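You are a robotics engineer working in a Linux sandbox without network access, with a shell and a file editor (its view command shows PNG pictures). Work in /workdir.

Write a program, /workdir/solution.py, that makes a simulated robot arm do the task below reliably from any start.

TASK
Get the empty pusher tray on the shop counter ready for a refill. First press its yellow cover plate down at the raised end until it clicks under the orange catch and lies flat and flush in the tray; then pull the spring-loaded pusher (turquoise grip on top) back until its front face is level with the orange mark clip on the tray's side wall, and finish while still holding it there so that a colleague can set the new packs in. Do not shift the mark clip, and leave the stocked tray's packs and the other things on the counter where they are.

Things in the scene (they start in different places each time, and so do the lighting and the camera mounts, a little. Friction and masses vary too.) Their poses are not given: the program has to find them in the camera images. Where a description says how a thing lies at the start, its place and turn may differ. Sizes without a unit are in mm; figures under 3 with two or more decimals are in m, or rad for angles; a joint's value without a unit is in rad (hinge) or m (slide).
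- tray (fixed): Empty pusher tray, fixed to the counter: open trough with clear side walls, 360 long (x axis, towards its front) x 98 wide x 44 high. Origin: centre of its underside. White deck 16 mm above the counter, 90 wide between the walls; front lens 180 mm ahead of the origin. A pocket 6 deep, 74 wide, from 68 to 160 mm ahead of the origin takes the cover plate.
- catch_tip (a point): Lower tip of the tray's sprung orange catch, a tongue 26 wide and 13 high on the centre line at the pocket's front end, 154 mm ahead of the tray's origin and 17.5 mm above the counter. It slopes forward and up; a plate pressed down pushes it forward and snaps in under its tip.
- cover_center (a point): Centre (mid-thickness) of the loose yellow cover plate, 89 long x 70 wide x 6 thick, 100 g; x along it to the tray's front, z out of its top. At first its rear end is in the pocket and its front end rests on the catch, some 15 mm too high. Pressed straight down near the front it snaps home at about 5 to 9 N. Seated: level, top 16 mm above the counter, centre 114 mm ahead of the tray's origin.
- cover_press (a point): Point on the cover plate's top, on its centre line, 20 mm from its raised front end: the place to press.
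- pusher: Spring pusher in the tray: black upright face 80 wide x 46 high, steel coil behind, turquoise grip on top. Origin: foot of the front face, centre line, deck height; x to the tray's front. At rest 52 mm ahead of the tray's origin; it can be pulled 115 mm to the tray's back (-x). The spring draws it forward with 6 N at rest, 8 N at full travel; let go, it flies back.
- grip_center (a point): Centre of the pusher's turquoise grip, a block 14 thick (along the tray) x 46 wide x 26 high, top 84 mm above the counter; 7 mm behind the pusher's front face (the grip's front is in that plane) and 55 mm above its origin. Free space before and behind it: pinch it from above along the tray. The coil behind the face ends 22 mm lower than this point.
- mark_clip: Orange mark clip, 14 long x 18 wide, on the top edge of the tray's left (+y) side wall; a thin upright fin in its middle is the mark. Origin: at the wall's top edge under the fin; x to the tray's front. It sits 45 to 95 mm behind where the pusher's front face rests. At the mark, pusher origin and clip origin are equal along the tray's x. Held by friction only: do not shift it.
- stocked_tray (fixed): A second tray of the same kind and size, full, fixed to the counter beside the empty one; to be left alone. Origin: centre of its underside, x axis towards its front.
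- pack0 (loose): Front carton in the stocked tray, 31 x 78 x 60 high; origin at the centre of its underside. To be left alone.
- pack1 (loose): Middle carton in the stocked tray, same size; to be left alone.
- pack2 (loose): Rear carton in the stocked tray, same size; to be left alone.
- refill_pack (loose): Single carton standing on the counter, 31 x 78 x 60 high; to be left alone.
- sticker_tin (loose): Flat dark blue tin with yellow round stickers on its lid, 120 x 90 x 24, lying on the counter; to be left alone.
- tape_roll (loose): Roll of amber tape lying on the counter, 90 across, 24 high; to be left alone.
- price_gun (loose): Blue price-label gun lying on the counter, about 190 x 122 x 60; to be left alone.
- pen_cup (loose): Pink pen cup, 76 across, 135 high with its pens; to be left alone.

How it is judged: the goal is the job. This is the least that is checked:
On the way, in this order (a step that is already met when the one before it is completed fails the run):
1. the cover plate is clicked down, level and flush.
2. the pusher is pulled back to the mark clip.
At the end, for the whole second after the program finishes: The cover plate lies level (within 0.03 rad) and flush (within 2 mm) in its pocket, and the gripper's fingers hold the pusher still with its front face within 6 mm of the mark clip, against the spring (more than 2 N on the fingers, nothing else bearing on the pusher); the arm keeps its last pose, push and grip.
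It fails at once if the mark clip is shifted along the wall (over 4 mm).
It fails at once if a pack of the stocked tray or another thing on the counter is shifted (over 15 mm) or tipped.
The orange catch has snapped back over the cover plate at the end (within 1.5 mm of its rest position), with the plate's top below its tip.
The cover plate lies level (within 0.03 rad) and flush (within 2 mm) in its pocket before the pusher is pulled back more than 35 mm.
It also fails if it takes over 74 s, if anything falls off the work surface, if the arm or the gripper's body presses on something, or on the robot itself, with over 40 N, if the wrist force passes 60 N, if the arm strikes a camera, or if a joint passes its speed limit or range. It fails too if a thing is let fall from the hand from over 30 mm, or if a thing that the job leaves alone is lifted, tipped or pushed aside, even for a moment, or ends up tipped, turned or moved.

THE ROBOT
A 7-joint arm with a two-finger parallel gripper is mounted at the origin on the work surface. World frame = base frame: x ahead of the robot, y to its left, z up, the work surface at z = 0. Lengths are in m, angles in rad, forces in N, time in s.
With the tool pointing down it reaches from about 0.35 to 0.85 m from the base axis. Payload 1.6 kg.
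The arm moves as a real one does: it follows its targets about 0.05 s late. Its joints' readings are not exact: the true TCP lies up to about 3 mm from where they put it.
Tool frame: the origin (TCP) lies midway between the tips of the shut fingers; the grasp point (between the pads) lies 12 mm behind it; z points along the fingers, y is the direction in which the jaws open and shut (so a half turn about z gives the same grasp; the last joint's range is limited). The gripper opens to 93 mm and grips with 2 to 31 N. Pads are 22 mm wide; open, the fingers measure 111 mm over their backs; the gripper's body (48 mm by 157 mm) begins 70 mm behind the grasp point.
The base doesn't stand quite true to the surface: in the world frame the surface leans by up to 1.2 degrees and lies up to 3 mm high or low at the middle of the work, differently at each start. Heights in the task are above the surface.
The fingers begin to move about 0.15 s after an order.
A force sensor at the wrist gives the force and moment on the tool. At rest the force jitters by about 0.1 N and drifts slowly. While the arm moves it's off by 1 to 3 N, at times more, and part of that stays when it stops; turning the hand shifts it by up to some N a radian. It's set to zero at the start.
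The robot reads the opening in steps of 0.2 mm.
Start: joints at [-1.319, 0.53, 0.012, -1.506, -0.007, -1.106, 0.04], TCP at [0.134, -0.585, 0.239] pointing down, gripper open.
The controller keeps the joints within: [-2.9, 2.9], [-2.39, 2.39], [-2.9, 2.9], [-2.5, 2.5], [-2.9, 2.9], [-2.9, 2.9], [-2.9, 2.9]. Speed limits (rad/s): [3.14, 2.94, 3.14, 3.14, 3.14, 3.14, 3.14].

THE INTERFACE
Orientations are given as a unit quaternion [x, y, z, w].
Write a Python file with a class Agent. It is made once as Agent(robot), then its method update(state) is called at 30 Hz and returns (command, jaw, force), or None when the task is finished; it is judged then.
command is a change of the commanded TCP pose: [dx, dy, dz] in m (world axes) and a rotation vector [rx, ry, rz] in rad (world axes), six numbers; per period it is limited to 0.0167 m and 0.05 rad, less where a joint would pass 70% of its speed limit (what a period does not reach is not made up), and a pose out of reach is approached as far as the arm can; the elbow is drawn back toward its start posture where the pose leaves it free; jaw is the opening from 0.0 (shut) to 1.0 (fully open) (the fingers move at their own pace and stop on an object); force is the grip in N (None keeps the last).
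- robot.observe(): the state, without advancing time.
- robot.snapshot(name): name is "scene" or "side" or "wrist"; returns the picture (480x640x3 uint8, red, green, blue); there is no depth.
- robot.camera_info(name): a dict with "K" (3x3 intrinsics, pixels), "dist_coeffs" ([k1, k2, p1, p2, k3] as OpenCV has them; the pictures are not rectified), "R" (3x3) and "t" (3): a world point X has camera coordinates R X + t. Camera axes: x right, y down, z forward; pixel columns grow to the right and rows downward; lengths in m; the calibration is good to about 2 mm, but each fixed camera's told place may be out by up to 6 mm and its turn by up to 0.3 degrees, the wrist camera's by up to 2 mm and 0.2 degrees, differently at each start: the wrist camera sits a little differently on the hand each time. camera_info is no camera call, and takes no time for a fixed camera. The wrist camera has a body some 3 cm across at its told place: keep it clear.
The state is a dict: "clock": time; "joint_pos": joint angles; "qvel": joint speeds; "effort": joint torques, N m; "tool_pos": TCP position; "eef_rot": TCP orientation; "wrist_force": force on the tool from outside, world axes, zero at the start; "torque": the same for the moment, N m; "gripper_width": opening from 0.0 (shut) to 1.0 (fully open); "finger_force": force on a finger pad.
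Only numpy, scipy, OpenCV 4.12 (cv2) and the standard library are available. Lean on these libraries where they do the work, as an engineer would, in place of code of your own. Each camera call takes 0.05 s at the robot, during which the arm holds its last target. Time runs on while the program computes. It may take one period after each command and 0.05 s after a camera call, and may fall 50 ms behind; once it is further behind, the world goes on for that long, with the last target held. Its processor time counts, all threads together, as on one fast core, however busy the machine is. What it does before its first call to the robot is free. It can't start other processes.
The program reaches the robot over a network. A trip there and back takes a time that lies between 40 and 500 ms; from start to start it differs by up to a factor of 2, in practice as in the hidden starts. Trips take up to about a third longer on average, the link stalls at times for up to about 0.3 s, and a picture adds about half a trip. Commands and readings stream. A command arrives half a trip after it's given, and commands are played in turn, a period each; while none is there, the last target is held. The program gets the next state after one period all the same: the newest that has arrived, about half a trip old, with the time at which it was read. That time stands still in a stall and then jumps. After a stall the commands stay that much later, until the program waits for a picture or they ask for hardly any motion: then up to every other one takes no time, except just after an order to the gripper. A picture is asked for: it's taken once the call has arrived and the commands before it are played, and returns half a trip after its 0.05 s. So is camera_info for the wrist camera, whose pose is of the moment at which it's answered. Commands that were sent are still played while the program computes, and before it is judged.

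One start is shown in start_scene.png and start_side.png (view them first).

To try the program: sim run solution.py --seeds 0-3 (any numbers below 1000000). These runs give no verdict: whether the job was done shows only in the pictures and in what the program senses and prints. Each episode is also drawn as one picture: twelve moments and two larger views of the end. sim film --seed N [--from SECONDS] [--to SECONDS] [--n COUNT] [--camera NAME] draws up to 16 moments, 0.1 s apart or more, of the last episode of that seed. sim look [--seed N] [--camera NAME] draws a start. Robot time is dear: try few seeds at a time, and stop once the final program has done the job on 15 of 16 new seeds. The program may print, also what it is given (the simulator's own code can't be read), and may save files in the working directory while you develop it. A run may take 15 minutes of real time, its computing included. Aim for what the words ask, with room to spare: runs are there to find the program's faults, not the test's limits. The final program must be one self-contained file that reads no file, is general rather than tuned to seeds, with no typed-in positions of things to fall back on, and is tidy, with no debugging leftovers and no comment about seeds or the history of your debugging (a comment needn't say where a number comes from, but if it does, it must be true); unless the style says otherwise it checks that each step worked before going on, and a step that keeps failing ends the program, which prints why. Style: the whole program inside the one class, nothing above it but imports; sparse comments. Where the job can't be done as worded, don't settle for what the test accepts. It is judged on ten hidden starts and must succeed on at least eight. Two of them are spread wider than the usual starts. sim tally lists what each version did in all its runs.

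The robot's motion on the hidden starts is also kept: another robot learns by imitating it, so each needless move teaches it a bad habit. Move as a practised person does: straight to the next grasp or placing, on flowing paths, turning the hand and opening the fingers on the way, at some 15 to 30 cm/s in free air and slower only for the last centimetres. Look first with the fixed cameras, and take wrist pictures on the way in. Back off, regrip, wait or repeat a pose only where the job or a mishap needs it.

View /workdir/start_scene.png

View /workdir/start_side.png

```bash
cd /workdir; ls -la; sim --help; sim run --help; sim look --help; sim film --help; nproc
```

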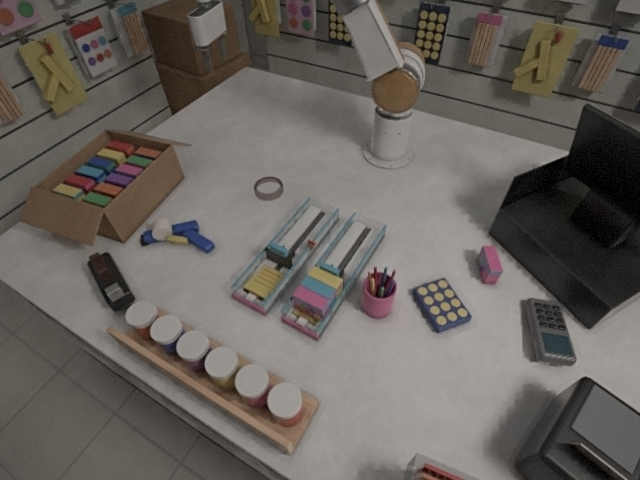

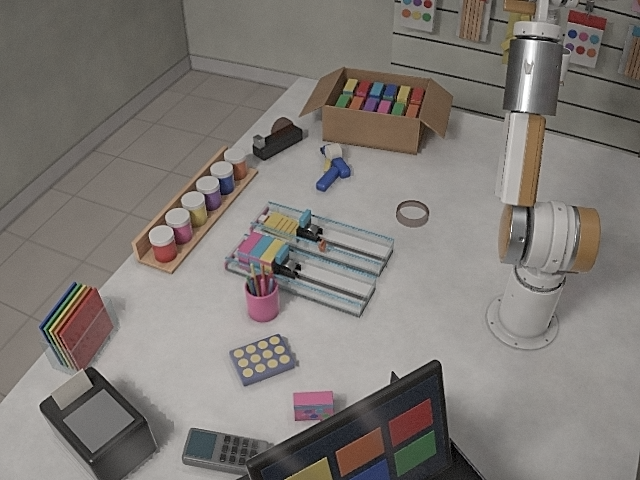

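```text
total 888
drwxr-xr-x  3 agent agent   4096 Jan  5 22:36 .
drwxr-xr-x 23 root  root    4096 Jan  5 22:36 ..
drwxr-xr-x  2 agent agent   4096 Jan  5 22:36 pics
-rw-r--r--  1 agent agent 430123 Jan  1  1970 start_scene.png
-rw-r--r--  1 agent agent 459155 Jan  1  1970 start_side.png
usage: sim [-h] {run,look,film,tally} ...

positional arguments:
  {run,look,film,tally}

options:
  -h, --help            show this help message and exit
usage: sim run [-h] [--seeds SEEDS] [--film] program

positional arguments:
  program

options:
  -h, --help     show this help message and exit
  --seeds SEEDS
  --film
usage: sim look [-h] [--seed SEED] [--camera CAMERA]

options:
  -h, --help       show this help message and exit
  --seed SEED
  --camera CAMERA
usage: sim film [-h] [--seed SEED] [--from START] [--to STOP] [--n N]
                [--camera CAMERA]

options:
  -h, --help       show this help message and exit
  --seed SEED
  --from START
  --to STOP
  --n N
  --camera CAMERA
4
```

```bash
cd /workdir; mkdir -p d; cat > probe.py <<'E'
import numpy as np, cv2, pickle, os
class Agent:
    def __init__(s, robot):
        s.r=robot
    def update(s, st):
        out={'st':st}
        for n in ('scene','side','wrist'):
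            out[n]=(s.r.snapshot(n), s.r.camera_info(n)); print(n,s.r.observe()['clock'])
        k=len([f for f in os.listdir('/workdir/d') if f.startswith('p')])
        pickle.dump(out,open('/workdir/d/p%d.pkl'%int(out['scene'][0].sum()%100000),'wb'))
        print(st)
        for n in ('scene','side','wrist'):
            c=out[n][1]; print(n,c, -np.array(c['R']).T@np.array(c['t']))
        return None
E
sim run probe.py --seeds 0; for s in 1 2 3; do sim look --seed $s; done; ls pics d; python3 -c "import cv2,scipy;print(cv2.__version__,scipy.__version__)"
```

```text
seed 0: ran (2.84 s)
  peaks (forces smoothed over 0.04 s; joint_speed as a share of its limit): {'wrist_N': 0.02, 'joint_speed': 0.0}
  printed:
    scene 0.3083
    side 0.7083
    wrist 1.4083
    {'clock': 0.0, 'joint_pos': array([-1.31880226,  0.52991361,  0.01188171, -1.50564927, -0.00658007,
           -1.10615159,  0.04041228]), 'qvel': array([-7.44895919e-04, -5.29990809e-04, -6.43979700e-04,  7.14263310e-04,
            3.50356342e-04, -7.67004021e-05,  2.13722614e-04]), 'effort': array([-1.39944028e-01, -3.09464671e+01, -1.24831854e+00,  9.62068580e+00,
           -4.23248975e-01,  2.72888620e-02,  3.52290991e-03]), 'tool_pos': array([ 0.1338007 , -0.58485655,  0.23849694]), 'eef_rot': array([ 7.81951072e-01, -6.23339807e-01,  3.41964173e-06, -7.40016138e-05]), 'wrist_force': array([0., 0., 0.]), 'torque': array([-0.00287144, -0.00185735, -0.0043191 ]), 'finger_force': 0.0, 'gripper_width': 0.9989916326968461}
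    scene {'K': array([[374.08230315,   0.        , 322.4988926 ],
           [  0.        , 374.08230315, 237.13169532],
           [  0.        ,   0.        ,   1.        ]]), 'dist_coeffs': array([-0.03857874,  0.        ,  0.        ,  0.        ,  0.        ]), 'R': array([[-0.51374325,  0.85776777,  0.01738755],
           [ 0.67200117,  0.41491601, -0.61339964],
           [-0.53336882, -0.30344547, -0.78958125]]), 't': array([ 0.23699573, -0.30993655,  1.29210801])} [1.0192028  0.31739467 0.82598852]
    side {'K': array([[634.84528997,   0.        , 318.70121285],
           [  0.        , 634.84528997, 238.2153101 ],
           [  0.        ,   0.        ,   1.        ]]), 'dist_coeffs': array([-0.22098772,  0.        ,  0.        ,  0.        ,  0.        ]), 'R': array([[-0.8979301 , -0.44002387,  0.01002661],
           [-0.30777797,  0.61145321, -0.7289703 ],
           [ 0.31463353, -0.65765034, -0.68447189]]), 't': array([0.47138398, 0.20282739, 1.4270665 ])} [0.0366927  1.02191152 1.11991567]
    wrist {'K': array([[489.12750436,   0.        , 319.60455266],
           [  0.        , 489.12750436, 234.64651384],
           [  0.        ,   0.        ,   1.        ]]), 'dist_coeffs': array([-0.09456352,  0.        ,  0.        ,  0.        ,  0.        ]), 'R': array([[-9.74864901e-01, -2.22796323e-01,  4.73354710e-04],
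           [-2.15666162e-01,  9.44195206e-01,  2.48964896e-01],
           [-5.59154027e-02,  2.42605052e-01, -9.68512394e-01]]), 't': array([0.02560722, 0.54947314, 0.54292431])} [ 0.17382417 -0.64482089  0.38901727]
1 run
picture: /workdir/pics/look_1.png
picture: /workdir/pics/look_2.png
picture: /workdir/pics/look_3.png
d:
p62852.pkl

pics:
look_1.png
look_2.png
look_3.png
4.12.0 1.16.1
```

View /workdir/pics/look_1.png

View /workdir/pics/look_2.png

View /workdir/pics/look_3.png

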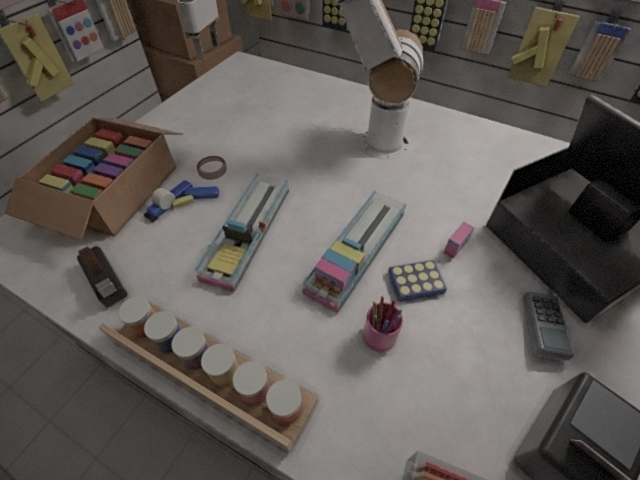

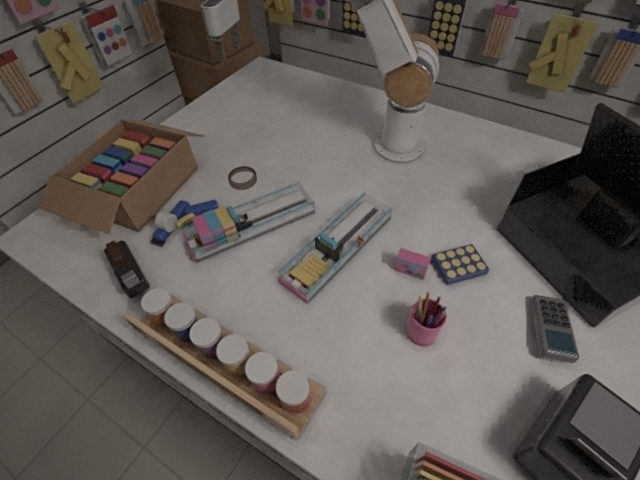

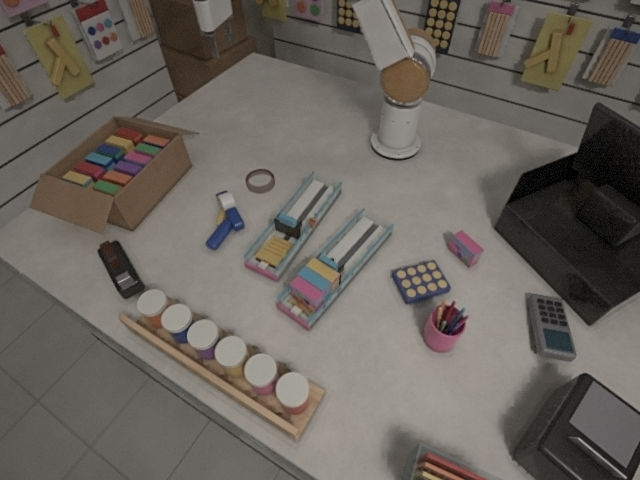

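```bash
cd /workdir; cat > z.py <<'E'
import pickle,cv2,numpy as np
from scipy.spatial.transform import Rotation as Ro
d=pickle.load(open('d/p62852.pkl','rb'))
a=d['scene'][0][180:350,210:410];b=d['side'][0][170:340,210:410]
cv2.imwrite('z.png',cv2.resize(np.hstack([a,b]),None,fx=4.5,fy=4.5,interpolation=cv2.INTER_CUBIC)[...,::-1])
st=d['st'];R=Ro.from_quat(st['eef_rot']).as_matrix();c=d['wrist'][1]
print(R);print(R.T@c['R'].T, R.T@(-c['R'].T@c['t']-st['tool_pos']))
cv2.imwrite('w.png',d['wrist'][0][...,::-1])
E
python3 z.py
```

View /workdir/z.png

View /workdir/w.png

```text
[[ 2.22894971e-01 -9.74842460e-01  9.76042883e-05]
 [-9.74842461e-01 -2.22894960e-01  1.11468085e-04]
 [-8.69083182e-05 -1.19994480e-04 -9.99999989e-01]]
[[-1.01208165e-04 -9.68534119e-01 -2.48880796e-01]
 [ 9.99999819e-01 -2.45694572e-04  5.49481642e-04]
 [-5.93340379e-04 -2.48880696e-01  9.68533968e-01]] [ 0.06736374 -0.02566889 -0.15052311]
```

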